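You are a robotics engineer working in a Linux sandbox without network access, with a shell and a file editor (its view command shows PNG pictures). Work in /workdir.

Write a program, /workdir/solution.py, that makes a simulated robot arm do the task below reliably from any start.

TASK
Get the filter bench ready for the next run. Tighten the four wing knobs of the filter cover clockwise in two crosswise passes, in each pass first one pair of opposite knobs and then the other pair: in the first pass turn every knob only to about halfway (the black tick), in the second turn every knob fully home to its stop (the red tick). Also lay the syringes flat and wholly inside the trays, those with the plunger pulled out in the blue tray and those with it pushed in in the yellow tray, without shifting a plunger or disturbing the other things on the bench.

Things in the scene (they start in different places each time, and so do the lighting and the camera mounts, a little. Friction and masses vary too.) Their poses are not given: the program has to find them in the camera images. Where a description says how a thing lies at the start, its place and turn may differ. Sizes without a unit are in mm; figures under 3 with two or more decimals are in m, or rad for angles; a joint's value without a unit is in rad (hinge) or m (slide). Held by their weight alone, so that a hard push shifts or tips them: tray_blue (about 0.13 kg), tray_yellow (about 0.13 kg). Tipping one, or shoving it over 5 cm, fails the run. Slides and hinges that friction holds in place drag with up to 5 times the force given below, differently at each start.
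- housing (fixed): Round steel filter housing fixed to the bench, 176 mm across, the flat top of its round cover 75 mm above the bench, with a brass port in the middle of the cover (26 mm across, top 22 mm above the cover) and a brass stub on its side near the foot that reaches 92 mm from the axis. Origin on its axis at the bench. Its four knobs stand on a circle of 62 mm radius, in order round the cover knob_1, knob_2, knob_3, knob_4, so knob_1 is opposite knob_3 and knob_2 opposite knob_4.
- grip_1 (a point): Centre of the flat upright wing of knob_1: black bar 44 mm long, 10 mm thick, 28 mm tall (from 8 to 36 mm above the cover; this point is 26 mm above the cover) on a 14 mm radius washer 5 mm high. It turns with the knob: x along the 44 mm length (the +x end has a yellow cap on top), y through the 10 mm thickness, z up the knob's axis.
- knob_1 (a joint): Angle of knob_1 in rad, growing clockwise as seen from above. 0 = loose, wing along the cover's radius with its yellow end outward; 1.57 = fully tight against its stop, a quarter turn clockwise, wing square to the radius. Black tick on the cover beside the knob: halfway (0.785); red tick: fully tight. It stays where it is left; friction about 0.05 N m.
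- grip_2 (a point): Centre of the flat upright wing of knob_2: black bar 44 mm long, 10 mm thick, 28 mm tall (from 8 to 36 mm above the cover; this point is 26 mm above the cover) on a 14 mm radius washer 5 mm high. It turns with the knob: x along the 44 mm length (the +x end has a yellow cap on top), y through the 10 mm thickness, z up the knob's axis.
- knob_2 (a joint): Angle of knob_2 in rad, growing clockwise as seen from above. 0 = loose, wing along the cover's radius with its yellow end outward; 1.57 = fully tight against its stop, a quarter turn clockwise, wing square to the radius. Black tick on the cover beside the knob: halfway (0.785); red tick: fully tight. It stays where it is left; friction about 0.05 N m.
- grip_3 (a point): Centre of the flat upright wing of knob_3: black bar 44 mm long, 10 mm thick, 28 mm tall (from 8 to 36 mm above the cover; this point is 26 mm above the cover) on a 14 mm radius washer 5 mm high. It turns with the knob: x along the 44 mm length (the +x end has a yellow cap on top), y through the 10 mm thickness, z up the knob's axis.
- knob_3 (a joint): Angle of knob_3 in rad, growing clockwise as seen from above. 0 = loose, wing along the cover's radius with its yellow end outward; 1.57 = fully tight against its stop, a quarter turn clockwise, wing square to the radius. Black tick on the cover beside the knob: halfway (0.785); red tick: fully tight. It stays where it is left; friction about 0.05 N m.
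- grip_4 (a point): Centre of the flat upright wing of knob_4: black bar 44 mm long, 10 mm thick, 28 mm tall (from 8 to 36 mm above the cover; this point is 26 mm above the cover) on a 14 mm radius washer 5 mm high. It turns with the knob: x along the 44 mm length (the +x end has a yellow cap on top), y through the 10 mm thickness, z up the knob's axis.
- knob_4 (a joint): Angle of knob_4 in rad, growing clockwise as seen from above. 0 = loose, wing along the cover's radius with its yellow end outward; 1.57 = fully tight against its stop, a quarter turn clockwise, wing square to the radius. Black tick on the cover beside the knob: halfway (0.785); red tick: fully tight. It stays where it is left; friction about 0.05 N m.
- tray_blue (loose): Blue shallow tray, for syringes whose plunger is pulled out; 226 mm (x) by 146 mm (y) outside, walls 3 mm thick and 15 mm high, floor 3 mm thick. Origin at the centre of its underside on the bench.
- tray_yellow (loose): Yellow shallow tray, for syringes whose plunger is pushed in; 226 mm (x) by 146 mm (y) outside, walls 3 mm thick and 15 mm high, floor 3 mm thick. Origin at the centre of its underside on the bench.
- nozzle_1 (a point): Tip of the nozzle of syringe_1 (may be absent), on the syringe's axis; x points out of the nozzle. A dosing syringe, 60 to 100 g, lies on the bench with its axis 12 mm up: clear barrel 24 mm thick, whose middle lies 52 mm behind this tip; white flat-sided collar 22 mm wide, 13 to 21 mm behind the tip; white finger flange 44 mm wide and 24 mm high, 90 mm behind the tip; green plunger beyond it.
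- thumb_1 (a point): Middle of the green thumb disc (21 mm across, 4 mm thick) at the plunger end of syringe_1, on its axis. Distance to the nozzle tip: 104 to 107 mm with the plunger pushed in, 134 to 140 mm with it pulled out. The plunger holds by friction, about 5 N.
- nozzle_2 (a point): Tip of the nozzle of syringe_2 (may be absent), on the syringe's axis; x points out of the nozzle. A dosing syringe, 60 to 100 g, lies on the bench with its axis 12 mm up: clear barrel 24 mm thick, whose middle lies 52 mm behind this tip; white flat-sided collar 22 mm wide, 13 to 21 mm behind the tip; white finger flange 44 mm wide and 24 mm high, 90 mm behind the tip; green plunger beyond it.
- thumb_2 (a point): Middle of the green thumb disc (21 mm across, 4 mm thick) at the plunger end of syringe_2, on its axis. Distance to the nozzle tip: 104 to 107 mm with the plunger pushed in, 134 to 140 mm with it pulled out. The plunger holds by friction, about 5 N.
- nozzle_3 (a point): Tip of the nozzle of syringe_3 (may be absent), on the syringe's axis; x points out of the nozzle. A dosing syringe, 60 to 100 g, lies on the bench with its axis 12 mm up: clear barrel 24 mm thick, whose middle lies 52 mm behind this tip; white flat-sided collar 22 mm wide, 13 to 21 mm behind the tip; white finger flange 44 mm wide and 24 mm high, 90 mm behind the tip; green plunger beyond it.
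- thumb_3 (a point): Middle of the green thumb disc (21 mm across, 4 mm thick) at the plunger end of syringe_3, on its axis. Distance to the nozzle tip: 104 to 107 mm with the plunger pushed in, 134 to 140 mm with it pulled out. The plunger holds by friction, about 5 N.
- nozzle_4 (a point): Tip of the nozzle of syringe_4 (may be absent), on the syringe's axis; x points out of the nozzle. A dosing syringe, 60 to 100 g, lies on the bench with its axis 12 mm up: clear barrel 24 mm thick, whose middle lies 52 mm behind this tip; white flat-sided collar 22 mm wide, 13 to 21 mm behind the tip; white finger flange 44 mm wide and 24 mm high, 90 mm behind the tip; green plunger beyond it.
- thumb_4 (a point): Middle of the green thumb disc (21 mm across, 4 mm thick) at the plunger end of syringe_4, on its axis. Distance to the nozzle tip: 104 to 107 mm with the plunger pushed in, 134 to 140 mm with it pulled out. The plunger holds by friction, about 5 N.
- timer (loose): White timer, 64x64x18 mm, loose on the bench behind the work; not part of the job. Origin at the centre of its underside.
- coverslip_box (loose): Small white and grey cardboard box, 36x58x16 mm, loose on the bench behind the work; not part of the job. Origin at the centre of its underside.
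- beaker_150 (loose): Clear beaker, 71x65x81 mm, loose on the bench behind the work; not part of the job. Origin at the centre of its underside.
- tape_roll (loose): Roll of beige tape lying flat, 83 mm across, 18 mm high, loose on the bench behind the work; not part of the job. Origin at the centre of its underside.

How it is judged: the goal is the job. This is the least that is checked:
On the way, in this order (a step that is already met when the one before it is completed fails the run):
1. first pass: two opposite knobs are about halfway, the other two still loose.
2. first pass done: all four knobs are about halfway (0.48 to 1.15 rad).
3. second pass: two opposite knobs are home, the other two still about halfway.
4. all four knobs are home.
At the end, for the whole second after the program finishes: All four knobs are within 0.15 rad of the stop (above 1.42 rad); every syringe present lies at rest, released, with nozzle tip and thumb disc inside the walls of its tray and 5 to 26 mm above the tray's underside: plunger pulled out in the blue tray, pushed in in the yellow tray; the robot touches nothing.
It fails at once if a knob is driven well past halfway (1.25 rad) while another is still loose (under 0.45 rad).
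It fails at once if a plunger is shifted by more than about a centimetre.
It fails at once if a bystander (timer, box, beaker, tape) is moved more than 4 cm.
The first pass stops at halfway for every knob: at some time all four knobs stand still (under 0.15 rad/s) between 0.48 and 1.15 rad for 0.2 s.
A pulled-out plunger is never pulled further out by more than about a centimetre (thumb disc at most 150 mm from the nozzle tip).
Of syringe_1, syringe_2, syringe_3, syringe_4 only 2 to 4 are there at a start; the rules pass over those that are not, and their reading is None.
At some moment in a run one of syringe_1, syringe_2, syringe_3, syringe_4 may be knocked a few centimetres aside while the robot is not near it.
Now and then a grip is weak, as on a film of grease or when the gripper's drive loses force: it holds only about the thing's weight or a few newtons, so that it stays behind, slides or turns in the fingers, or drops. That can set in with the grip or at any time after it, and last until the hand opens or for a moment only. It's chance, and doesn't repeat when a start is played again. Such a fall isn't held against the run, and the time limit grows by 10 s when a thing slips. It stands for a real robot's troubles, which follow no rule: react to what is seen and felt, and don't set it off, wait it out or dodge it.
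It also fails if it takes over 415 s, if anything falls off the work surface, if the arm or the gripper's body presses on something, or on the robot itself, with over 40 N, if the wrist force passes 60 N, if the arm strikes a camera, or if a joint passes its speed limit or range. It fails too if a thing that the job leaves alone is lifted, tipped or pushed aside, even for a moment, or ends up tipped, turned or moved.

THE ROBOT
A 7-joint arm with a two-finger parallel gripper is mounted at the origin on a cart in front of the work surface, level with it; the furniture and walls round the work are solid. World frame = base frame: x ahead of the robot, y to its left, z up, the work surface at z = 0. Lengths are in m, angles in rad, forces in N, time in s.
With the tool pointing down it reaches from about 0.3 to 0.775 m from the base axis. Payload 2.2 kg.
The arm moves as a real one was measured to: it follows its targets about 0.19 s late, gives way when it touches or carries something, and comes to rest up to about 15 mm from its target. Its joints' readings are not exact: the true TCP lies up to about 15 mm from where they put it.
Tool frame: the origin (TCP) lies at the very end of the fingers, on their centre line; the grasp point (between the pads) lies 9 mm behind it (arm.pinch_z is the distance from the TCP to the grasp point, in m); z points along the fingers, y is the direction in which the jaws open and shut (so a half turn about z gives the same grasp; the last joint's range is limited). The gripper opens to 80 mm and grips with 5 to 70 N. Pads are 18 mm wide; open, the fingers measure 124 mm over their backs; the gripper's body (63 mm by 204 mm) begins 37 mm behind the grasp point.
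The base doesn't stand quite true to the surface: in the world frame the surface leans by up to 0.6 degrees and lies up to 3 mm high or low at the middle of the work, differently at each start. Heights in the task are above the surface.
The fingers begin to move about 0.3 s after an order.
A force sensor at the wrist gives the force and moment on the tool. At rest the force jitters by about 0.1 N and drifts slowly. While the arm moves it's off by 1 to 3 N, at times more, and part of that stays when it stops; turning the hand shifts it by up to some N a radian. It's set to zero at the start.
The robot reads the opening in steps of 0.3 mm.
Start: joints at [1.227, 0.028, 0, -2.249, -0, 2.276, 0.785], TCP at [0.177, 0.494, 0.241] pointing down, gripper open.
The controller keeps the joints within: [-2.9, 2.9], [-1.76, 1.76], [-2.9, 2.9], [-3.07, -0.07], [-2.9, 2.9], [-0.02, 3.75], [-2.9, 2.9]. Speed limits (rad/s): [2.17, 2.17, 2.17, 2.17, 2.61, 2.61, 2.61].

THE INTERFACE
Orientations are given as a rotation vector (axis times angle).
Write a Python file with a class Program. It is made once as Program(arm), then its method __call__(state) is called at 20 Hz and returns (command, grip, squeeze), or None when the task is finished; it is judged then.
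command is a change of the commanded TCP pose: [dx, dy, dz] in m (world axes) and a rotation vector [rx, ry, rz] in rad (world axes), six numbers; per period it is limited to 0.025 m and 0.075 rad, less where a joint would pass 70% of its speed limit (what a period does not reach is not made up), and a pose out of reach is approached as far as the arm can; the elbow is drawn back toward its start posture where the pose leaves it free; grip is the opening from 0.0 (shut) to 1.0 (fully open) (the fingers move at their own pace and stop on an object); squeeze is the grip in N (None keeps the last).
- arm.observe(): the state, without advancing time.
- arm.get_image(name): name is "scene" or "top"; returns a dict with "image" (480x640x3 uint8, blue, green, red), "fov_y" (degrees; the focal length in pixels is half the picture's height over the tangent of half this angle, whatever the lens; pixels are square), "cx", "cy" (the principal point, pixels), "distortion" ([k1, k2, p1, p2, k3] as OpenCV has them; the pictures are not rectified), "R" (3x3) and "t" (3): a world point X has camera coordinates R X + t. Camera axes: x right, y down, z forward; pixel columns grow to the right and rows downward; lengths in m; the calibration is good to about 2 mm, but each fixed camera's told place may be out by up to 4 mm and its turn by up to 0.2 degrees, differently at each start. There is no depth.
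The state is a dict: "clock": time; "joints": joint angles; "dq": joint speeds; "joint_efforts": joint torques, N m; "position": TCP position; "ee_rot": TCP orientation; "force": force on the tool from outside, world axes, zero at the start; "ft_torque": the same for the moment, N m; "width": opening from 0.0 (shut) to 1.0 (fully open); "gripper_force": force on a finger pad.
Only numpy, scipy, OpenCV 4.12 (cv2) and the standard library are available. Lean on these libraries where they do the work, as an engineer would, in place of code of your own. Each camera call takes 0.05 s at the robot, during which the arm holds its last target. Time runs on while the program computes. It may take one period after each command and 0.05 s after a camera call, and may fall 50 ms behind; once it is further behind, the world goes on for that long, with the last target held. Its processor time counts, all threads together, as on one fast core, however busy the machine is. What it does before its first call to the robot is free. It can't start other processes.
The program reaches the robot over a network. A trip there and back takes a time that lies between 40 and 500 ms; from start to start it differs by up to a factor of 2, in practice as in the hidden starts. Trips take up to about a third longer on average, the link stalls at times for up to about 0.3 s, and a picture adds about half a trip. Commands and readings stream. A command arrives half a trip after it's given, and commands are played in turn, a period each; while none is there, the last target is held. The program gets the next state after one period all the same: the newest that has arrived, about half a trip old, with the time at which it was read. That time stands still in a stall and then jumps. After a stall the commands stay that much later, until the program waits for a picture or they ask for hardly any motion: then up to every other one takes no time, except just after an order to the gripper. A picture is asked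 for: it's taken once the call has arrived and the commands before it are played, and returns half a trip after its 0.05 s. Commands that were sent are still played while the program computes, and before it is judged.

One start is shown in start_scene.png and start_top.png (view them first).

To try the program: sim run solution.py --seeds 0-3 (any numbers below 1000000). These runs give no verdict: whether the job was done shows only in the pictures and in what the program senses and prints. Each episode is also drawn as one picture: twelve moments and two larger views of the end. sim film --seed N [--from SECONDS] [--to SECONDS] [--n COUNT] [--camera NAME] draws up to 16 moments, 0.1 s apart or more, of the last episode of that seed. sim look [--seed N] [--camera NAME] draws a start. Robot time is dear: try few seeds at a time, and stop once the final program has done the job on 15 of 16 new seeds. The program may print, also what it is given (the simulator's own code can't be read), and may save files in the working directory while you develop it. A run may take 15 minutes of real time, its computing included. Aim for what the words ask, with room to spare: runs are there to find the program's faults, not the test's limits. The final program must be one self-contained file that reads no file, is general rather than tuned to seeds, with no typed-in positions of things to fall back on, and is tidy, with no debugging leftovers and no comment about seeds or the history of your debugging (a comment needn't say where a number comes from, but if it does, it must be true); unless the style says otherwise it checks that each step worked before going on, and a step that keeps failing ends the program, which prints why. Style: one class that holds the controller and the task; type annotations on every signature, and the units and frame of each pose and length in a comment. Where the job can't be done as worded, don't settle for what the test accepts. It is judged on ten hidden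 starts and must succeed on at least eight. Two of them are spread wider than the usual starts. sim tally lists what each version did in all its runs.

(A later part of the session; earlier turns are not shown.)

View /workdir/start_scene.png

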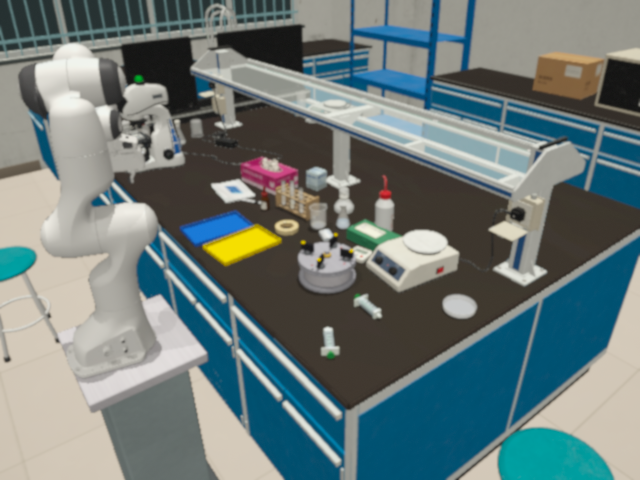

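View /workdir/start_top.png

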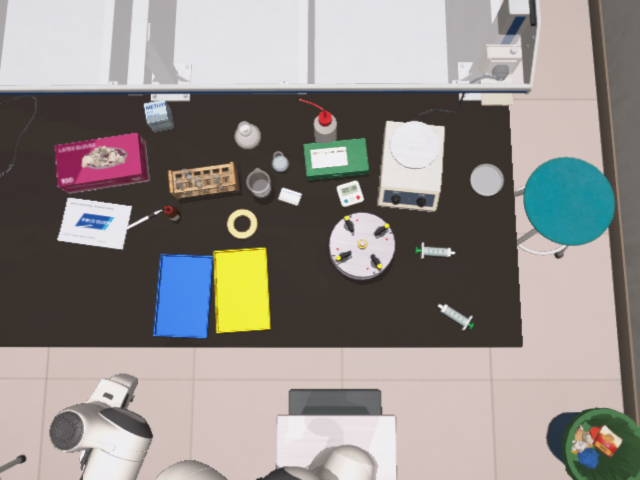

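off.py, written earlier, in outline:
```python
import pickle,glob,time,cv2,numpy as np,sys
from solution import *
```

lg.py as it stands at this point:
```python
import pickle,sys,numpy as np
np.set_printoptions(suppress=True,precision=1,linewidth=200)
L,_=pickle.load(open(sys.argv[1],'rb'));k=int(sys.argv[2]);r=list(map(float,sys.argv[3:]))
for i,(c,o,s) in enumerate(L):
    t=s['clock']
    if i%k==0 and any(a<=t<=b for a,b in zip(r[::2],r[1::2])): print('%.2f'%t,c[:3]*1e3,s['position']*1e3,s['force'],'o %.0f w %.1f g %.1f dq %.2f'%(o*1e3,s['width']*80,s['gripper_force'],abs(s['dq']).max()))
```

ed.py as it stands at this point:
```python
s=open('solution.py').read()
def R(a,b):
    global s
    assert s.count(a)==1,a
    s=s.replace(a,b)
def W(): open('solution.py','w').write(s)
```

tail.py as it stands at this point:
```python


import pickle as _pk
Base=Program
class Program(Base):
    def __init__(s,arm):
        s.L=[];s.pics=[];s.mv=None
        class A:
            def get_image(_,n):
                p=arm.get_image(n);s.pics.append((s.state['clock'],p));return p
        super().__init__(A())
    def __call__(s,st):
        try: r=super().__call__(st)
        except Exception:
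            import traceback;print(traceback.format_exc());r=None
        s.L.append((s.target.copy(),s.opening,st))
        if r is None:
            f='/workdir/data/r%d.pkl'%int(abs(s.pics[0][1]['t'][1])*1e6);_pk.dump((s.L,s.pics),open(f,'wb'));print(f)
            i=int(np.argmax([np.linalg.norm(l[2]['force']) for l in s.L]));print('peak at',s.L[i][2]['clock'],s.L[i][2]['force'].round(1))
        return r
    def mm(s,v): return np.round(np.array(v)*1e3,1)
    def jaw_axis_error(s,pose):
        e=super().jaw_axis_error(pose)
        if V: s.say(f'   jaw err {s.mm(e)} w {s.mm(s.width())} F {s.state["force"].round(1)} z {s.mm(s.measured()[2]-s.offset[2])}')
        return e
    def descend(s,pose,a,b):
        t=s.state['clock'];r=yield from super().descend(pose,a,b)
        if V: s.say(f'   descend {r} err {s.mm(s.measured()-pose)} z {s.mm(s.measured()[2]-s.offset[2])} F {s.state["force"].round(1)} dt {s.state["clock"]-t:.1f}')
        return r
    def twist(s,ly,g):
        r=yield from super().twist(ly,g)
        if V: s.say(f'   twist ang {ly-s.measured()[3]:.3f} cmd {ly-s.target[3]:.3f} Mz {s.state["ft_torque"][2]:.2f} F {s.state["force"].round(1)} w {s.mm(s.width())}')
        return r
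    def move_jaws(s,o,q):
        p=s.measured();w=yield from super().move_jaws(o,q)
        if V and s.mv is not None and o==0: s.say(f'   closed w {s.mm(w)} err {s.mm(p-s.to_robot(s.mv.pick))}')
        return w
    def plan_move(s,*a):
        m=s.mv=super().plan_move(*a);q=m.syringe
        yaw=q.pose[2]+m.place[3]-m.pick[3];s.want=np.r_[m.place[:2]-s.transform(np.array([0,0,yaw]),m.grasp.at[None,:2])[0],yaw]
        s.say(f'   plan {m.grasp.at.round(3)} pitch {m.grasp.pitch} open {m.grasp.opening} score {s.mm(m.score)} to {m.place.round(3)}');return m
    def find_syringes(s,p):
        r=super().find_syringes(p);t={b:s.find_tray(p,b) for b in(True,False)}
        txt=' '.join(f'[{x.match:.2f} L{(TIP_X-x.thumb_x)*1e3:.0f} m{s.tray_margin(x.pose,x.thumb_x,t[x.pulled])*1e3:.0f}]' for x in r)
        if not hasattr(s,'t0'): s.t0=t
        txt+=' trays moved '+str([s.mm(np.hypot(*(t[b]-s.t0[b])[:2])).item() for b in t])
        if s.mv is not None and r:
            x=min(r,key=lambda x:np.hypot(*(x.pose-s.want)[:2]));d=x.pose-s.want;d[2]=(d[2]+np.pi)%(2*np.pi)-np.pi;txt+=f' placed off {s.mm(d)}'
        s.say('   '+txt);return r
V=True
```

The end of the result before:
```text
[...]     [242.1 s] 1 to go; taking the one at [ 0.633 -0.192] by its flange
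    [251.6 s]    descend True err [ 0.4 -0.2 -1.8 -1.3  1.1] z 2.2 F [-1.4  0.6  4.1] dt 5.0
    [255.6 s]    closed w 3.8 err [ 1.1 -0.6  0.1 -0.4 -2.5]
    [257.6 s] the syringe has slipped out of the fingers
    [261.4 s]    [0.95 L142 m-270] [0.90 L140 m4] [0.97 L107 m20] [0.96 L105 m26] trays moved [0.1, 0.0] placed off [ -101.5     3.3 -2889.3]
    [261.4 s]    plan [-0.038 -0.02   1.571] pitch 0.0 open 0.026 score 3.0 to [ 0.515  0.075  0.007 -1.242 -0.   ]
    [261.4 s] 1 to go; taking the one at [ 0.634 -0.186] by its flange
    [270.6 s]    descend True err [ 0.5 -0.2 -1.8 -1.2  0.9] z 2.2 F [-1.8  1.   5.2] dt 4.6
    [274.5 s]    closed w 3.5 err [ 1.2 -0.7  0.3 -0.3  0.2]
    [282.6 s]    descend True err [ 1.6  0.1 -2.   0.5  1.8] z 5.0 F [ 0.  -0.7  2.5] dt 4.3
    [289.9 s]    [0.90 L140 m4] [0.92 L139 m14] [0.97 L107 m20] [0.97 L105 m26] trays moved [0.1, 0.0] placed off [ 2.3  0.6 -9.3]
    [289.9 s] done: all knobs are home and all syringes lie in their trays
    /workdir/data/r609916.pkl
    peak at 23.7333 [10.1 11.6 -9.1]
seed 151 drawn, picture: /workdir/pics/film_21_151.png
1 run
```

```bash
cd /workdir; cat > ends.py <<'E'
from off import *
out=[]
for a in sys.argv[1:]:
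    f,_,i=a.partition(':');L,pics=pickle.load(open(f'data/{f}.pkl','rb'));pic=pics[int(i or -1)][1]
    v=cv2.resize(Program.bench_view(pic,.012)[80:680,50:290].clip(0,255).astype(np.uint8),None,fx=2,fy=2,interpolation=2)
    out.append(cv2.putText(v,a,(5,20),0,.7,(0,0,255)))
cv2.imwrite('m.png',np.hstack(out))
E
python3 ends.py r613326 r609916 r609916:6;  python3 lg.py data/r609916.pkl 3 170.5 174  255 257.7 141 143.5 23 25
```

View /workdir/m.png

```text
23.13 [515.3 -77.8  85. ] [522.  -78.5  79.5] [ 0.3 -0.2  0.1] o 0 w 80.0 g 0.0 dq 0.00
23.28 [515.3 -77.8  85. ] [522.  -78.5  79.5] [0.2 0.1 0.2] o 0 w 69.1 g 0.0 dq 0.00
23.43 [515.3 -77.8  85. ] [522.  -78.5  79.5] [0.2 0.  0.1] o 0 w 54.6 g 0.0 dq 0.00
23.58 [515.3 -77.8  85. ] [521.9 -79.5  79.5] [ 6.2 -6.8 -4.1] o 0 w 39.7 g 3.6 dq 0.10
23.73 [515.3 -77.8  85. ] [521.9 -86.9  80.4] [10.1 11.6 -9.1] o 0 w 24.9 g 26.4 dq 0.15
23.87 [515.3 -77.8  85. ] [521.9 -86.8  80.3] [ 5.1 -4.3 -4. ] o 0 w 24.9 g 29.9 dq 0.01
24.04 [517.4 -80.6  83.5] [521.9 -86.8  80.3] [ 5.3 -4.  -4.7] o 0 w 24.9 g 29.9 dq 0.00
24.18 [521.  -85.4  81. ] [521.9 -86.8  80.3] [ 5.  -4.2 -4.5] o 0 w 24.9 g 29.9 dq 0.00
24.32 [521.9 -86.8  80.3] [521.9 -86.8  80.3] [ 5.1 -3.4 -4.5] o 50 w 24.9 g 29.9 dq 0.00
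24.45 [521.9 -86.8  80.3] [521.9 -86.9  80.3] [ 4.  -1.2 -3.5] o 50 w 24.9 g 29.9 dq 0.01
24.63 [521.9 -86.8  80.3] [522.  -86.9  80.3] [ 3.  -0.  -2.1] o 50 w 24.9 g 30.0 dq 0.01
24.77 [521.9 -86.8  80.3] [522.  -86.9  80.3] [ 2.7 -0.2 -2.2] o 50 w 24.9 g 30.0 dq 0.01
24.91 [521.9 -86.8  80.3] [522.  -86.9  80.3] [0.5 0.3 0.1] o 50 w 31.9 g 0.0 dq 0.01
141.01 [ 618.7 -306.6    9.4] [ 617.  -305.1    8.3] [ 0.4 -0.1  0.1] o 0 w 30.4 g 0.0 dq 0.01
141.17 [ 618.7 -306.6    9.4] [ 617.  -305.1    8.3] [ 0.5  0.  -0.1] o 0 w 23.4 g 25.0 dq 0.00
141.33 [ 612.  -302.     8.8] [ 617.  -305.1    8.3] [ 0.3 -0.   0. ] o 0 w 23.4 g 25.0 dq 0.00
141.48 [ 612.  -302.    16.6] [ 617.  -305.1    8.3] [ 0.5  0.  -0.1] o 0 w 23.4 g 25.0 dq 0.00
141.63 [ 612.  -302.    32.5] [ 616.9 -305.     8.2] [ 0.8 -0.6  1.8] o 0 w 23.4 g 25.0 dq 0.03
141.77 [ 612.  -302.    54.4] [ 616.8 -304.6    8.4] [ 0.4 -0.2 -0.7] o 0 w 23.4 g 25.0 dq 0.02
141.93 [ 612.  -302.    79.1] [ 617.7 -304.4   13.4] [-0.   0.3 -1.2] o 0 w 23.4 g 25.0 dq 0.12
142.05 [ 612.  -302.   103.3] [ 620.2 -305.5   24.3] [ 0.2  0.2 -1. ] o 0 w 23.4 g 25.0 dq 0.22
142.22 [ 612.  -302.   123.5] [ 622.5 -306.3   50.4] [ 0.8  0.  -0.2] o 0 w 23.4 g 25.0 dq 0.32
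142.38 [ 612.  -302.   136.9] [ 623.3 -306.4   79.1] [ 0.2  0.5 -0.5] o 0 w 23.4 g 25.0 dq 0.33
142.53 [ 612.  -302.   141.6] [ 623.2 -306.   104.6] [ 0.6 -0.3 -0.2] o 0 w 23.4 g 25.0 dq 0.28
142.65 [ 612.  -302.   141.6] [ 622.6 -305.6  120.6] [ 0.5 -0.2 -0.2] o 0 w 23.4 g 25.0 dq 0.22
142.81 [ 612.  -302.   141.6] [ 621.7 -305.   134.7] [0.7 0.4 0.4] o 0 w 23.4 g 25.0 dq 0.11
142.97 [ 612.  -302.   141.6] [ 620.8 -304.6  138.8] [ 0.4  0.2 -0.2] o 0 w 23.4 g 25.0 dq 0.02
143.13 [ 612.  -302.   141.6] [ 619.5 -304.1  137.5] [ 0.8 -0.  -0.6] o 0 w 23.4 g 25.0 dq 0.02
143.28 [ 613.5 -298.5  141.6] [ 619.  -303.9  136.9] [ 0.7  0.  -0.9] o 0 w 23.4 g 25.0 dq 0.00
143.43 [ 621.  -280.3  141.6] [ 619.  -303.9  136.9] [ 0.4 -0.  -0.8] o 0 w 23.4 g 25.0 dq 0.00
170.51 [ 388.7 -450.3   10.3] [ 393.2 -454.2    5.4] [ 0.6 -0.4  0.2] o 0 w 32.2 g 0.0 dq 0.01
170.66 [ 388.7 -450.3   10.3] [ 393.  -454.3    5.3] [ 0.5 -0.5  0.2] o 0 w 23.4 g 25.0 dq 0.01
170.81 [ 389.6 -449.4    5.3] [ 393.  -454.3    5.3] [ 0.5 -0.4  0.3] o 0 w 23.4 g 25.0 dq 0.00
170.96 [ 389.6 -449.4   10.1] [ 393.  -454.3    5.3] [ 0.5 -0.5  0.5] o 0 w 23.4 g 25.0 dq 0.00
171.11 [ 389.6 -449.4   23.8] [ 393.  -454.2    5.3] [ 0.7 -0.8  1.8] o 0 w 23.4 g 25.0 dq 0.03
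171.24 [ 389.6 -449.4   44.5] [ 393.2 -454.1    5.3] [ 0.5 -0.7  0.8] o 0 w 23.4 g 25.0 dq 0.01
171.40 [ 389.6 -449.4   69.2] [ 393.8 -453.4    6.7] [ 0.7 -0.1 -1.4] o 0 w 23.4 g 25.0 dq 0.07
171.55 [ 389.6 -449.4   94.5] [ 395.7 -454.7   16.6] [ 0.5 -0.5 -1.2] o 0 w 23.4 g 25.0 dq 0.22
171.71 [ 389.6 -449.4  116.9] [ 397.3 -456.1   38.3] [ 0.6 -0.3 -0.8] o 0 w 23.4 g 25.0 dq 0.35
171.86 [ 389.6 -449.4  133.2] [ 398.5 -457.    65.4] [ 1.1 -0.7 -0.4] o 0 w 23.4 g 25.0 dq 0.39
172.02 [ 389.6 -449.4  141.1] [ 398.7 -457.1   94.2] [ 0.9 -0.6  0.1] o 0 w 23.4 g 25.0 dq 0.36
172.16 [ 389.6 -449.4  141.6] [ 398.3 -456.5  115.8] [ 0.5 -0.  -0.4] o 0 w 23.4 g 25.0 dq 0.28
172.28 [ 389.6 -449.4  141.6] [ 397.7 -455.8  128.8] [ 0.6 -0.7  0.2] o 0 w 23.4 g 25.0 dq 0.19
172.44 [ 389.6 -449.4  141.6] [ 396.8 -454.9  137.8] [ 0.5 -0.   0.4] o 0 w 23.4 g 25.0 dq 0.06
172.61 [ 389.6 -449.4  141.6] [ 395.9 -453.9  137.8] [ 0.2 -0.2 -0.4] o 0 w 23.4 g 25.0 dq 0.02
172.76 [ 389.8 -448.8  141.6] [ 395.2 -453.2  137. ] [ 0.4 -0.2 -0.3] o 0 w 23.4 g 25.0 dq 0.01
172.91 [ 392.3 -439.7  141.6] [ 395.1 -453.2  136.9] [ 0.3 -0.1 -0.3] o 0 w 23.6 g 7.0 dq 0.00
173.03 [ 397.1 -420.1  141.6] [ 395.2 -453.2  137.1] [ 0.7 -0.3  0.4] o 0 w 6.5 g 0.0 dq 0.00
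173.21 [ 403.  -390.5  141.6] [ 396.1 -451.7  137. ] [ 0.5 -0.4  0.5] o 0 w 0.5 g 0.0 dq 0.04
173.36 [ 408.5 -352.2  141.6] [ 398.7 -442.3  136.1] [ 0.8 -0.9 -0.1] o 0 w 0.5 g 0.0 dq 0.17
173.50 [ 412.1 -307.1  141.6] [ 403.4 -422.9  135.4] [ 0.7 -1.4  0.6] o 0 w 0.5 g 0.0 dq 0.30
173.65 [ 413.2 -257.9  141.6] [ 411.3 -391.2  135.3] [-0.1 -1.4  0.5] o 0 w 0.5 g 0.0 dq 0.44
173.80 [ 412.3 -207.2  141.6] [ 419.6 -350.6  134.9] [0.7 0.7 0.2] o 0 w 0.5 g 0.0 dq 0.56
173.95 [ 411.2 -157.2  141.6] [ 424.9 -303.1  134.3] [ 0.1 -0.   0.1] o 0 w 0.5 g 0.0 dq 0.61
255.10 [ 634.7 -198.3   10.3] [ 638.1 -199.7    6.5] [ 1.  -0.3  0.1] o 0 w 25.9 g 0.1 dq 0.01
255.24 [ 634.7 -198.3   10.3] [ 638.2 -199.6    6.7] [ 1.1 -0.5  0.1] o 0 w 17.6 g 0.1 dq 0.00
255.41 [ 634.7 -198.3   10.3] [ 638.  -199.7    6.7] [ 1.  -0.1  0.1] o 0 w 3.5 g 40.0 dq 0.01
255.55 [ 634.7 -198.3   10.3] [ 638.  -199.7    6.7] [ 1.1 -0.3  0.3] o 0 w 3.5 g 40.0 dq 0.01
255.69 [ 632.  -197.8    8.9] [ 638.  -199.7    6.7] [1.  0.  0.2] o 0 w 4.0 g 2.6 dq 0.00
255.86 [ 632.  -197.8   19.6] [ 638.  -199.7    6.7] [ 1.3 -0.5  0.2] o 0 w 4.0 g 2.4 dq 0.01
256.02 [ 632.  -197.8   38. ] [ 636.8 -199.     5.7] [1.1 0.  0.3] o 0 w 4.0 g 2.4 dq 0.03
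256.15 [ 632.  -197.8   61.5] [ 636.8 -199.2    7. ] [ 0.8 -0.1 -0.5] o 0 w 4.0 g 2.4 dq 0.06
256.31 [ 632.  -197.8   86.8] [ 639.4 -200.3   17.1] [ 0.5 -0.4 -1.1] o 0 w 4.0 g 2.4 dq 0.19
256.45 [ 632.  -197.8  110.3] [ 641.7 -200.8   35.2] [ 0.6 -0.3 -0.7] o 0 w 1.0 g 0.0 dq 0.29
256.61 [ 632.  -197.8  128.7] [ 643.4 -200.7   62.7] [ 0.7 -0.2 -0.1] o 0 w 0.5 g 0.0 dq 0.35
256.76 [ 632.  -197.8  139.5] [ 643.7 -200.5   90. ] [1.1 0.5 0.2] o 0 w 0.5 g 0.0 dq 0.32
256.89 [ 632.  -197.8  141.6] [ 643.1 -200.3  110.6] [ 1.  -0.   0.2] o 0 w 0.5 g 0.0 dq 0.26
257.01 [ 632.  -197.8  141.6] [ 642.4 -200.   124.5] [0.7 0.1 0.8] o 0 w 0.5 g 0.0 dq 0.19
257.21 [ 632.  -197.8  141.6] [ 641.2 -199.6  138.4] [ 1.1 -0.1  1. ] o 0 w 0.5 g 0.0 dq 0.07
257.36 [ 632.  -197.8  141.6] [ 640.4 -199.4  139.7] [ 0.8 -0.2  0.3] o 0 w 0.5 g 0.0 dq 0.02
257.51 [ 632.  -197.8  141.6] [ 639.3 -199.1  138.5] [ 0.4 -0.1  0.2] o 0 w 0.5 g 0.0 dq 0.01
257.66 [ 632.9 -192.4  142.1] [ 639.  -199.   138.2] [ 0.5 -0.3  0.2] o 0 w 0.5 g 0.0 dq 0.00
```

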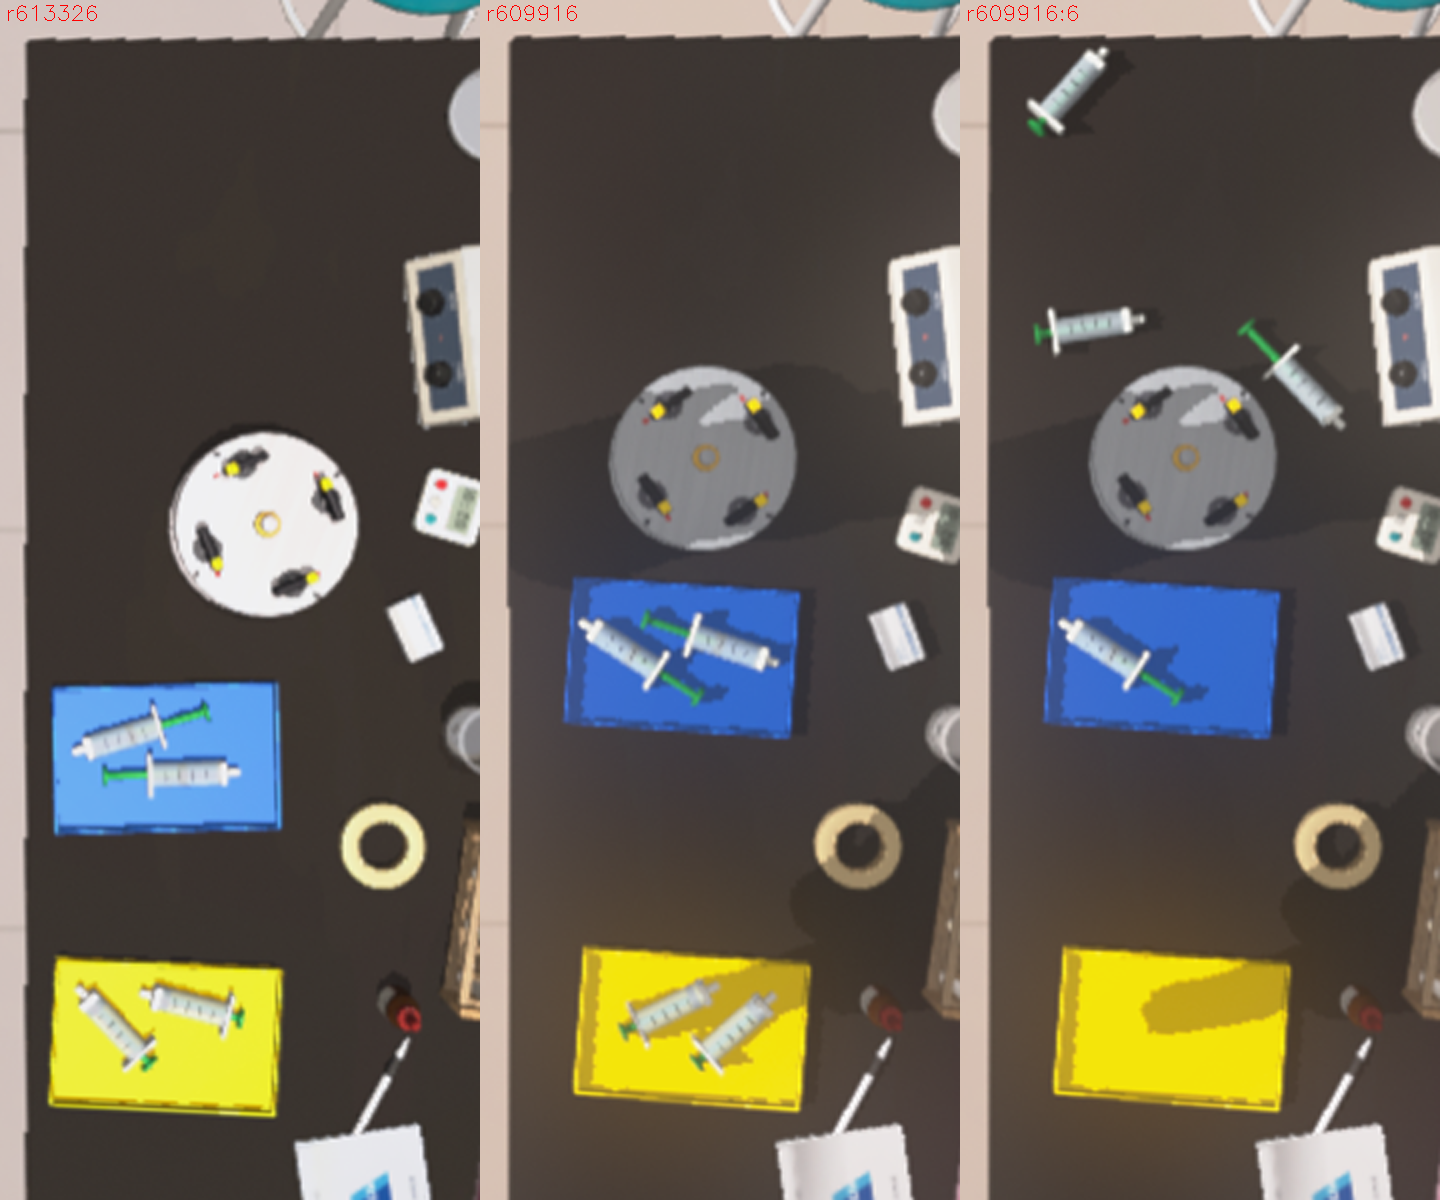

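```bash
cd /workdir; python3 - <<'E'
from ed import *
R('''            if not gripped:
                self.say(f"bad grip''','''            move.slide = self.heading(pose[3]) @ (self.measured() - pose)[:2]
            if not gripped:
                self.say(f"bad grip''')
R('''        """Feel for the bench beside a syringe, grip it and lift it; return whether it is held."""''',
'''        """Feel for the bench beside a syringe, grip it and lift it; return whether it is held.

        Sets move.slide, how far (m) along the tool's x axis the grip lies from the planned one.
        """''')
R('''        grasp, pose = move.grasp, self.to_robot(move.place)
''','''        grasp, pose = move.grasp, self.to_robot(move.place)
        pose[:2] += move.slide * self.heading(pose[3])
''')
R('''        yield from self.descend(pose, pose[2] + 0.022, pose[2] - 0.025)
        yield from self.back_off(0.0)
        self.still_holding(grasp)
        yield from self.release(grasp.release)
        yield from self.lift()
''','''        yield from self.descend(pose, pose[2] + 0.022, pose[2] - 0.025, least_width=0.5 * grasp.width)
        if self.still_holding(grasp):
            yield from self.back_off(0.0)
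            yield from self.release(grasp.release)
        yield from self.lift()
''')
R("slow_z: float, end_z: float) -> Steps:","slow_z: float, end_z: float, least_width: float = 0.0) -> Steps:")
R('''goes on slowly. Heights in m, robot frame.
''','''goes on slowly. Heights in m, robot frame.
        It also stops if the jaws close to under `least_width` (m), having lost their load.
''')
R("        while overrun > 0:\n","        while overrun > 0 and self.width() >= least_width:\n")
R("yield from self.glide(np.r_[self.target[:2], goal[2], self.target[3:]])","yield from self.glide(np.r_[goal[:3], self.target[3:]])")
R("todo = [s for s in syringes if self.tray_margin(s.pose, s.thumb_x, trays[s.pulled]) < -0.001]",
  "todo = [s for s in syringes if not self.lies_well(s, syringes, trays[s.pulled])]")
R("if setbacks > MAX_TRIES:","if setbacks > MAX_SETBACKS:")
R("MAX_TRIES = 4\n","MAX_TRIES = 4                   # at a step on the housing\nMAX_SETBACKS = 5                # tries in a row that put no further syringe away\n")
R('''    def pick(self, move''','''    def lies_well(self, syringe: SimpleNamespace, syringes: list[SimpleNamespace], tray: np.ndarray) -> bool:
        """Whether a syringe lies inside a tray (flat pose, bench frame), clear of its walls and on no other one."""
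        overlap = self.syringe_map([syringe]) & self.syringe_map([s for s in syringes if s is not syringe])
        return self.tray_margin(syringe.pose, syringe.thumb_x, tray) > 0.001 and overlap.sum() < 10

    def pick(self, move''')
R('''            others = self.blank_map()
            for other in syringes:
                if other is not syringe:
                    self.draw_syringe(others, other)
''','''            others = self.syringe_map([s for s in syringes if s is not syringe])
''')
R('''        for syringe in syringes:
            self.draw_syringe(known, syringe)
        known = cv2.dilate(known,''','''        known = cv2.dilate(known | self.syringe_map(syringes),''')
R('''    def draw_syringe(self, chart: np.ndarray, syringe: SimpleNamespace) -> None:
        cv2.fillPoly(chart, [self.to_cells(self.transform(syringe.pose, self.syringe_outline(syringe.thumb_x)))], 1)
''','''    def syringe_map(self, syringes: list[SimpleNamespace]) -> np.ndarray:
        """A map with the syringes marked on it."""
        chart = self.blank_map()
        for syringe in syringes:
            cv2.fillPoly(chart, [self.to_cells(self.transform(syringe.pose, self.syringe_outline(syringe.thumb_x)))], 1)
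        return chart
''')
W()
E
cat > drop.py <<'E'

Dev=Program
class Program(Dev):
    """Recovery test: skips the knobs and lets go of the load at a random moment."""
    rng=np.random.default_rng()
    at=None
    def tighten(s,k,g,a,p):
        if len(k)==2 and g==HOME and k[0]==1: p=yield from s.look()
        return a,p
    def place(s,m):
        s.at=s.state['clock']+s.rng.uniform(.8,4.6) if s.rng.random()<.9 else None
        yield from super().place(m);s.at=None
    def send(s,p):
        if s.state['clock']>385: raise RuntimeError('test over')
        if s.at and s.at<s.state['clock']:
            s.opening=s.mv.grasp.width+.006 if s.state['clock']<s.at+.3 else 0.
        yield from super().send(p)
V=False
E
cat solution.py tail.py drop.py > dropdev.py; sim run dropdev.py --seeds 111;  sim run dropdev.py --seeds 123
```

```text
seed 111: ran (67.83 s, 1.62 s of it while the program computed)
  peaks (forces smoothed over 0.04 s; joint_speed as a share of its limit): {'wrist_N': 14.27, 'joint_speed': 0.49}
  printed:
    [  0.0 s]    [0.92 L143 m-518] [0.94 L138 m-406] [0.94 L109 m-580] [0.96 L109 m-724] trays moved [0.0, 0.0]
    [  0.0 s] housing at [ 0.509 -0.061  1.012], knobs at [-0.1  -0.07  0.06 -0.07], 4 syringes
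    [ 25.1 s] robot minus camera: [ 4.4 -2.   7.3] mm
    [ 28.2 s]    [0.91 L143 m-575] [0.94 L138 m-406] [0.94 L108 m-579] [0.97 L109 m-724] trays moved [0.1, 0.1]
    [ 28.2 s]    plan [-0.006  0.     0.   ] pitch 0.0 open 0.056 score 16.0 to [0.537 0.148 0.007 0.332 0.   ]
    [ 28.2 s] 4 to go; taking the one at [ 0.565 -0.443] by its barrel
    [ 43.1 s] the syringe has slipped out of the fingers
    [ 47.9 s]    [0.91 L144 m-587] [0.94 L138 m-406] [0.94 L108 m-580] [0.96 L109 m-724] trays moved [0.1, 0.2] placed off [  45.7 -398.  -874.5]
    [ 47.9 s]    plan [-0.006  0.     0.   ] pitch 0.0 open 0.056 score 16.0 to [ 0.535  0.189  0.007 -0.191  0.   ]
    [ 47.9 s] 4 to go; taking the one at [ 0.574 -0.447] by its barrel
    Traceback (most recent call last):
      File "/workdir/dropdev.py", line 830, in __call__
        try: r=super().__call__(st)
               ~~~~~~~~~~~~~~~~^^^^
      File "/workdir/dropdev.py", line 96, in __call__
        return next(self.task, None)
      File "/workdir/dropdev.py", line 121, in run
        picture = yield from self.sort_syringes(count, picture)
                  ^^^^^^^^^^^^^^^^^^^^^^^^^^^^^^^^^^^^^^^^^^^^^
      File "/workdir/dropdev.py", line 248, in sort_syringes
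        yield from self.place(move)
      File "/workdir/dropdev.py", line 879, in place
        yield from super().place(m);s.at=None
        ^^^^^^^^^^^^^^^^^^^^^^^^^^^
      File "/workdir/dropdev.py", line 297, in place
        yield from self.descend(pose, pose[2] + 0.022, pose[2] - 0.025, least_width=0.5 * grasp.width)
                   ~~~~~~~~~~~~^^^^^^^^^^^^^^^^^^^^^^^^^^^^^^^^^^^^^^^^^^^^^^^^^^^^^^^^^^^^^^^^^^^^^^^
    TypeError: Program.descend() got an unexpected keyword argument 'least_width'
    
    /workdir/data/r638365.pkl
    peak at 9.725 [ 12.1   2.3 -13.5]
seed 111 drawn, picture: /workdir/pics/film_22_111.png
1 run
seed 123: ran (49.3 s, 1.36 s of it while the program computed)
  peaks (forces smoothed over 0.04 s; joint_speed as a share of its limit): {'wrist_N': 11.78, 'joint_speed': 0.55}
  printed:
    [  0.0 s]    [0.96 L143 m-660] [0.95 L144 m-563] [0.96 L109 m-598] [0.96 L109 m-412] trays moved [0.0, 0.0]
    [  0.0 s] housing at [ 0.598 -0.047  0.424], knobs at [0.12 0.04 0.18 0.08], 4 syringes
    [ 25.3 s] robot minus camera: [  0.3 -12.    7.6] mm
    [ 28.6 s]    [0.96 L143 m-660] [0.95 L144 m-563] [0.96 L109 m-598] [0.96 L109 m-412] trays moved [0.0, 0.0]
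    [ 28.6 s]    plan [-0.006  0.     0.   ] pitch 0.0 open 0.056 score 16.0 to [0.451 0.211 0.007 0.746 0.   ]
    [ 28.6 s] 4 to go; taking the one at [ 0.536 -0.43 ] by its barrel
    Traceback (most recent call last):
      File "/workdir/dropdev.py", line 830, in __call__
        try: r=super().__call__(st)
               ~~~~~~~~~~~~~~~~^^^^
      File "/workdir/dropdev.py", line 96, in __call__
        return next(self.task, None)
      File "/workdir/dropdev.py", line 121, in run
        picture = yield from self.sort_syringes(count, picture)
                  ^^^^^^^^^^^^^^^^^^^^^^^^^^^^^^^^^^^^^^^^^^^^^
      File "/workdir/dropdev.py", line 248, in sort_syringes
        yield from self.place(move)
      File "/workdir/dropdev.py", line 879, in place
        yield from super().place(m);s.at=None
        ^^^^^^^^^^^^^^^^^^^^^^^^^^^
      File "/workdir/dropdev.py", line 297, in place
        yield from self.descend(pose, pose[2] + 0.022, pose[2] - 0.025, least_width=0.5 * grasp.width)
                   ~~~~~~~~~~~~^^^^^^^^^^^^^^^^^^^^^^^^^^^^^^^^^^^^^^^^^^^^^^^^^^^^^^^^^^^^^^^^^^^^^^^
    TypeError: Program.descend() got an unexpected keyword argument 'least_width'
    
    /workdir/data/r618793.pkl
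    peak at 10.3917 [ 9.6 -3.7 -6.6]
seed 123 drawn, picture: /workdir/pics/film_23_123.png
1 run
```

```bash
cd /workdir; sed -i 's/def descend(s,pose,a,b):/def descend(s,pose,a,b,**k):/; s/super().descend(pose,a,b)/super().descend(pose,a,b,**k)/' tail.py; sed -i 's/^    def place(s,m):/    def lies_well(s,*a):\n        return super().lies_well(*a)\n    def place(s,m):/; s/^V=False/V=False;MAX_SETBACKS=20/' drop.py; cat solution.py tail.py drop.py > dropdev.py; sim run dropdev.py --seeds 123
```

```text
seed 123: ran (147.04 s, 3.28 s of it while the program computed)
  peaks (forces smoothed over 0.04 s; joint_speed as a share of its limit): {'wrist_N': 16.31, 'joint_speed': 0.59}
  printed:
    [  0.0 s]    [0.96 L143 m-660] [0.95 L144 m-563] [0.96 L109 m-598] [0.96 L109 m-412] trays moved [0.0, 0.0]
    [  0.0 s] housing at [ 0.598 -0.047  0.424], knobs at [0.12 0.04 0.18 0.08], 4 syringes
    [ 25.3 s] robot minus camera: [  0.3 -12.    7.6] mm
    [ 28.6 s]    [0.96 L143 m-660] [0.95 L144 m-563] [0.96 L109 m-598] [0.96 L109 m-412] trays moved [0.0, 0.0]
    [ 28.6 s]    plan [-0.006  0.     0.   ] pitch 0.0 open 0.056 score 16.0 to [0.451 0.211 0.007 0.746 0.   ]
    [ 28.6 s] 4 to go; taking the one at [ 0.536 -0.43 ] by its barrel
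    [ 49.0 s] the syringe has slipped out of the fingers
    [ 51.8 s]    [0.96 L143 m-660] [0.95 L144 m-563] [0.96 L109 m-412] [0.97 L107 m22] trays moved [0.0, 0.3] placed off [-4.8 -0.3 46.7]
    [ 51.8 s]    plan [-0.012  0.     0.   ] pitch 0.0 open 0.056 score 15.3 to [0.504 0.368 0.007 0.227 0.   ]
    [ 51.8 s] 3 to go; taking the one at [ 0.54  -0.322] by its barrel
    [ 71.6 s] the syringe has slipped out of the fingers
    [ 73.8 s]    [0.95 L144 m-563] [0.95 L140 m-246] [0.96 L109 m-412] [0.97 L108 m24] trays moved [0.0, 0.3] placed off [ -41.3 -158.1  534.8]
    [ 73.8 s]    plan [-0.006  0.     0.   ] pitch -0.3 open 0.056 score 12.8 to [0.549 0.207 0.01  1.531 0.3  ]
    [ 73.8 s] 3 to go; taking the one at [ 0.632 -0.256] by its barrel
    [ 92.1 s] the syringe has slipped out of the fingers
    [ 94.7 s]    [0.95 L144 m-563] [0.95 L140 m-246] [0.96 L107 m24] [0.96 L106 m14] trays moved [0.0, 0.3] placed off [ -17.    -2.1 -348.1]
    [ 94.7 s]    plan [0.006 0.    0.   ] pitch -0.3 open 0.056 score 10.8 to [0.523 0.407 0.01  2.845 0.3  ]
    [ 94.7 s] 2 to go; taking the one at [ 0.517 -0.201] by its barrel
    [124.0 s]    [0.95 L140 m-246] [0.92 L140 m13] [0.96 L107 m24] [0.96 L106 m14] trays moved [0.4, 0.2] placed off [ -3.2   3.6 -19.1]
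    [124.0 s]    plan [-0.038 -0.02   1.571] pitch 0.0 open 0.026 score 6.4 to [0.436 0.36  0.007 1.272 0.   ]
    [124.0 s] 1 to go; taking the one at [0.381 0.081] by its flange
    [143.0 s] the syringe has slipped out of the fingers
    [145.0 s]    [0.92 L139 m8] [0.92 L140 m13] [0.96 L107 m24] [0.96 L106 m14] trays moved [0.4, 0.2] placed off [-2.370e+01 -1.000e-01 -2.159e+02]
    [145.0 s] done: all knobs are home and all syringes lie in their trays
    /workdir/data/r618793.pkl
    peak at 132.5833 [-7.4 -1.8 14.5]
seed 123 drawn, picture: /workdir/pics/film_24_123.png
1 run
```

```bash
cd /workdir; sed -i 's/uniform(.8,4.6) if s.rng.random()<.9/uniform(.5,2.2) if s.state["clock"]<270/' drop.py; cat solution.py tail.py drop.py > dropdev.py; sim run dropdev.py --seeds 111 | grep -v plan
```

```text
seed 111: ran (290.19 s, 8.63 s of it while the program computed)
  peaks (forces smoothed over 0.04 s; joint_speed as a share of its limit): {'wrist_N': 14.76, 'joint_speed': 0.62}
  printed:
    [  0.0 s]    [0.92 L143 m-518] [0.94 L138 m-406] [0.94 L109 m-580] [0.96 L109 m-724] trays moved [0.0, 0.0]
    [  0.0 s] housing at [ 0.509 -0.061  1.012], knobs at [-0.1  -0.07  0.06 -0.07], 4 syringes
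    [ 24.8 s] robot minus camera: [ 4.5 -1.9  7.3] mm
    [ 27.9 s]    [0.91 L143 m-575] [0.94 L138 m-406] [0.94 L109 m-580] [0.97 L109 m-724] trays moved [0.1, 0.0]
    [ 27.9 s] 4 to go; taking the one at [ 0.565 -0.443] by its barrel
    [ 46.1 s] the syringe has slipped out of the fingers
    [ 49.0 s]    [0.94 L138 m-404] [0.93 L139 m-6] [0.94 L108 m-580] [0.97 L109 m-724] trays moved [2.1, 0.0] placed off [   5.4  -35.8 -240.4]
    [ 49.0 s] 4 to go; taking the one at [ 0.405 -0.394] by its barrel
    [ 67.9 s] the syringe has slipped out of the fingers
    [ 70.0 s]    [0.94 L138 m-404] [0.93 L140 m-6] [0.94 L108 m-580] [0.93 L110 m-318] trays moved [2.1, 0.0] placed off [  41.8 -255.4 -726.7]
    [ 70.0 s] 4 to go; taking the one at [ 0.504 -0.286] by its barrel
    [ 88.7 s] the syringe has slipped out of the fingers
    [ 91.1 s]    [0.87 L139 m-109] [0.94 L139 m4] [0.94 L109 m-580] trays moved [2.1, 0.0] placed off [  59.1  -51.3 -130.7]
    [ 91.1 s] 2 to go; taking the one at [ 0.583 -0.245] by its barrel
    [108.5 s] the syringe has slipped out of the fingers
    [111.3 s]    [0.91 L138 m-105] [0.94 L139 m4] [0.93 L110 m-327] [0.89 L105 m-222] trays moved [2.1, 0.0] placed off [  64.9 -221.6  945.2]
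    [111.3 s] 3 to go; taking the one at [0.683 0.151] by its barrel
    [118.4 s] the hand met something on the way down
    [122.5 s]    [0.91 L138 m-105] [0.94 L139 m4] [0.93 L110 m-327] [0.89 L105 m-223] trays moved [2.1, 0.1] placed off [  30.5 -217.5 1207. ]
    [122.5 s] 3 to go; taking the one at [0.683 0.151] by its barrel
    [129.6 s] the hand met something on the way down
    [133.6 s]    [0.91 L138 m-105] [0.94 L139 m4] [0.93 L110 m-327] [0.89 L105 m-222] trays moved [2.1, 0.0] placed off [  30.6 -217.6 1206. ]
    [133.6 s] 3 to go; taking the one at [0.635 0.091] by its barrel
    [144.2 s] bad grip, jaws at 0.5 mm
    [150.0 s]    [0.91 L139 m-107] [0.94 L140 m4] [0.89 L105 m-222] trays moved [2.6, 0.0] placed off [   78.2   -37.3 -3005.6]
    [150.0 s] 2 to go; taking the one at [0.629 0.095] by its barrel
    [179.0 s]    [0.93 L111 m-340] [0.91 L138 m-0] [0.89 L107 m-234] trays moved [162.1, 11.5] placed off [ -127.4  -116.  -2361.8]
    [179.0 s] 3 to go; taking the one at [0.637 0.023] by its barrel
    [195.3 s] the syringe has slipped out of the fingers
    [198.0 s]    [0.91 L138 m-0] [0.90 L107 m-234] [0.94 L108 m21] trays moved [162.1, 11.3] placed off [ 36.2  -7.  127.8]
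    [198.0 s] 2 to go; taking the one at [0.331 0.021] by its flange
    [218.2 s] the syringe has slipped out of the fingers
    [221.9 s]    [0.88 L107 m-235] [0.94 L108 m20] trays moved [173.6, 11.6] placed off [304.6  98.5 629.5]
    [221.9 s] 1 to go; taking the one at [0.662 0.169] by its flange
    [239.1 s] the syringe has slipped out of the fingers
    [241.1 s]    [0.94 L109 m-13] [0.93 L108 m21] trays moved [173.6, 11.3] placed off [ 5.000e-01  2.670e+01 -7.006e+02]
    [241.1 s] 1 to go; taking the one at [0.524 0.389] by its barrel
    [256.2 s] the syringe has slipped out of the fingers
    [259.5 s]    [0.94 L108 m19] [0.96 L105 m21] trays moved [173.6, 14.3] placed off [   6.5  -17.5 -385.9]
    [260.8 s]    [0.94 L108 m19] [0.96 L105 m21] trays moved [173.6, 14.2] placed off [   6.5  -17.5 -386.1]
    [262.1 s]    [0.94 L108 m19] [0.96 L105 m21] trays moved [173.6, 14.3] placed off [   6.5  -17.5 -386. ]
    [263.5 s]    [0.94 L108 m19] [0.96 L105 m21] trays moved [173.6, 14.3] placed off [   6.5  -17.5 -385.9]
    [264.9 s]    [0.94 L108 m19] [0.96 L105 m21] trays moved [173.6, 14.3] placed off [   6.5  -17.5 -385.9]
    [266.2 s]    [0.94 L108 m19] [0.96 L105 m21] trays moved [173.6, 14.3] placed off [   6.5  -17.5 -386.1]
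    [267.5 s]    [0.94 L108 m19] [0.96 L105 m21] trays moved [173.6, 14.3] placed off [   6.5  -17.5 -385.9]
    [268.9 s]    [0.94 L108 m19] [0.96 L105 m21] trays moved [173.5, 14.3] placed off [   6.5  -17.5 -386.1]
    [270.3 s]    [0.94 L108 m19] [0.96 L105 m21] trays moved [173.6, 14.3] placed off [   6.5  -17.5 -385.9]
    [271.6 s]    [0.94 L108 m19] [0.96 L105 m21] trays moved [173.6, 14.3] placed off [   6.5  -17.5 -386.1]
    [273.0 s]    [0.94 L108 m19] [0.96 L105 m21] trays moved [173.6, 14.3] placed off [   6.5  -17.5 -385.9]
    [274.3 s]    [0.94 L108 m19] [0.96 L105 m21] trays moved [173.6, 14.3] placed off [   6.5  -17.5 -386.1]
    [275.7 s]    [0.94 L108 m19] [0.96 L105 m21] trays moved [173.6, 14.3] placed off [   6.5  -17.5 -385.9]
    [277.0 s]    [0.94 L108 m19] [0.96 L105 m21] trays moved [173.5, 14.3] placed off [   6.5  -17.5 -386.1]
    [278.4 s]    [0.94 L108 m19] [0.96 L105 m21] trays moved [173.6, 14.3] placed off [   6.5  -17.5 -385.9]
    [279.8 s]    [0.94 L108 m19] [0.96 L105 m21] trays moved [173.6, 14.3] placed off [   6.5  -17.5 -386.1]
    [281.2 s]    [0.94 L108 m19] [0.96 L105 m21] trays moved [173.6, 14.2] placed off [   6.5  -17.5 -385.9]
    [282.5 s]    [0.94 L108 m19] [0.96 L105 m21] trays moved [173.6, 14.3] placed off [   6.5  -17.5 -385.9]
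    [283.8 s]    [0.94 L108 m19] [0.96 L105 m21] trays moved [173.5, 14.3] placed off [   6.5  -17.5 -385.9]
    [285.2 s]    [0.94 L108 m19] [0.96 L105 m21] trays moved [173.6, 14.3] placed off [   6.5  -17.5 -386.1]
    [286.6 s]    [0.94 L108 m19] [0.96 L105 m21] trays moved [173.6, 14.3] placed off [   6.5  -17.5 -386.1]
    [288.0 s]    [0.94 L108 m19] [0.96 L105 m21] trays moved [173.6, 14.3] placed off [   6.5  -17.5 -386. ]
    [288.0 s] giving up: 0 syringes cannot be moved and 2 cannot be seen
    /workdir/data/r638365.pkl
    peak at 143.8833 [-2.7  3.5 20.7]
seed 111 drawn, picture: /workdir/pics/film_25_111.png
1 run
```

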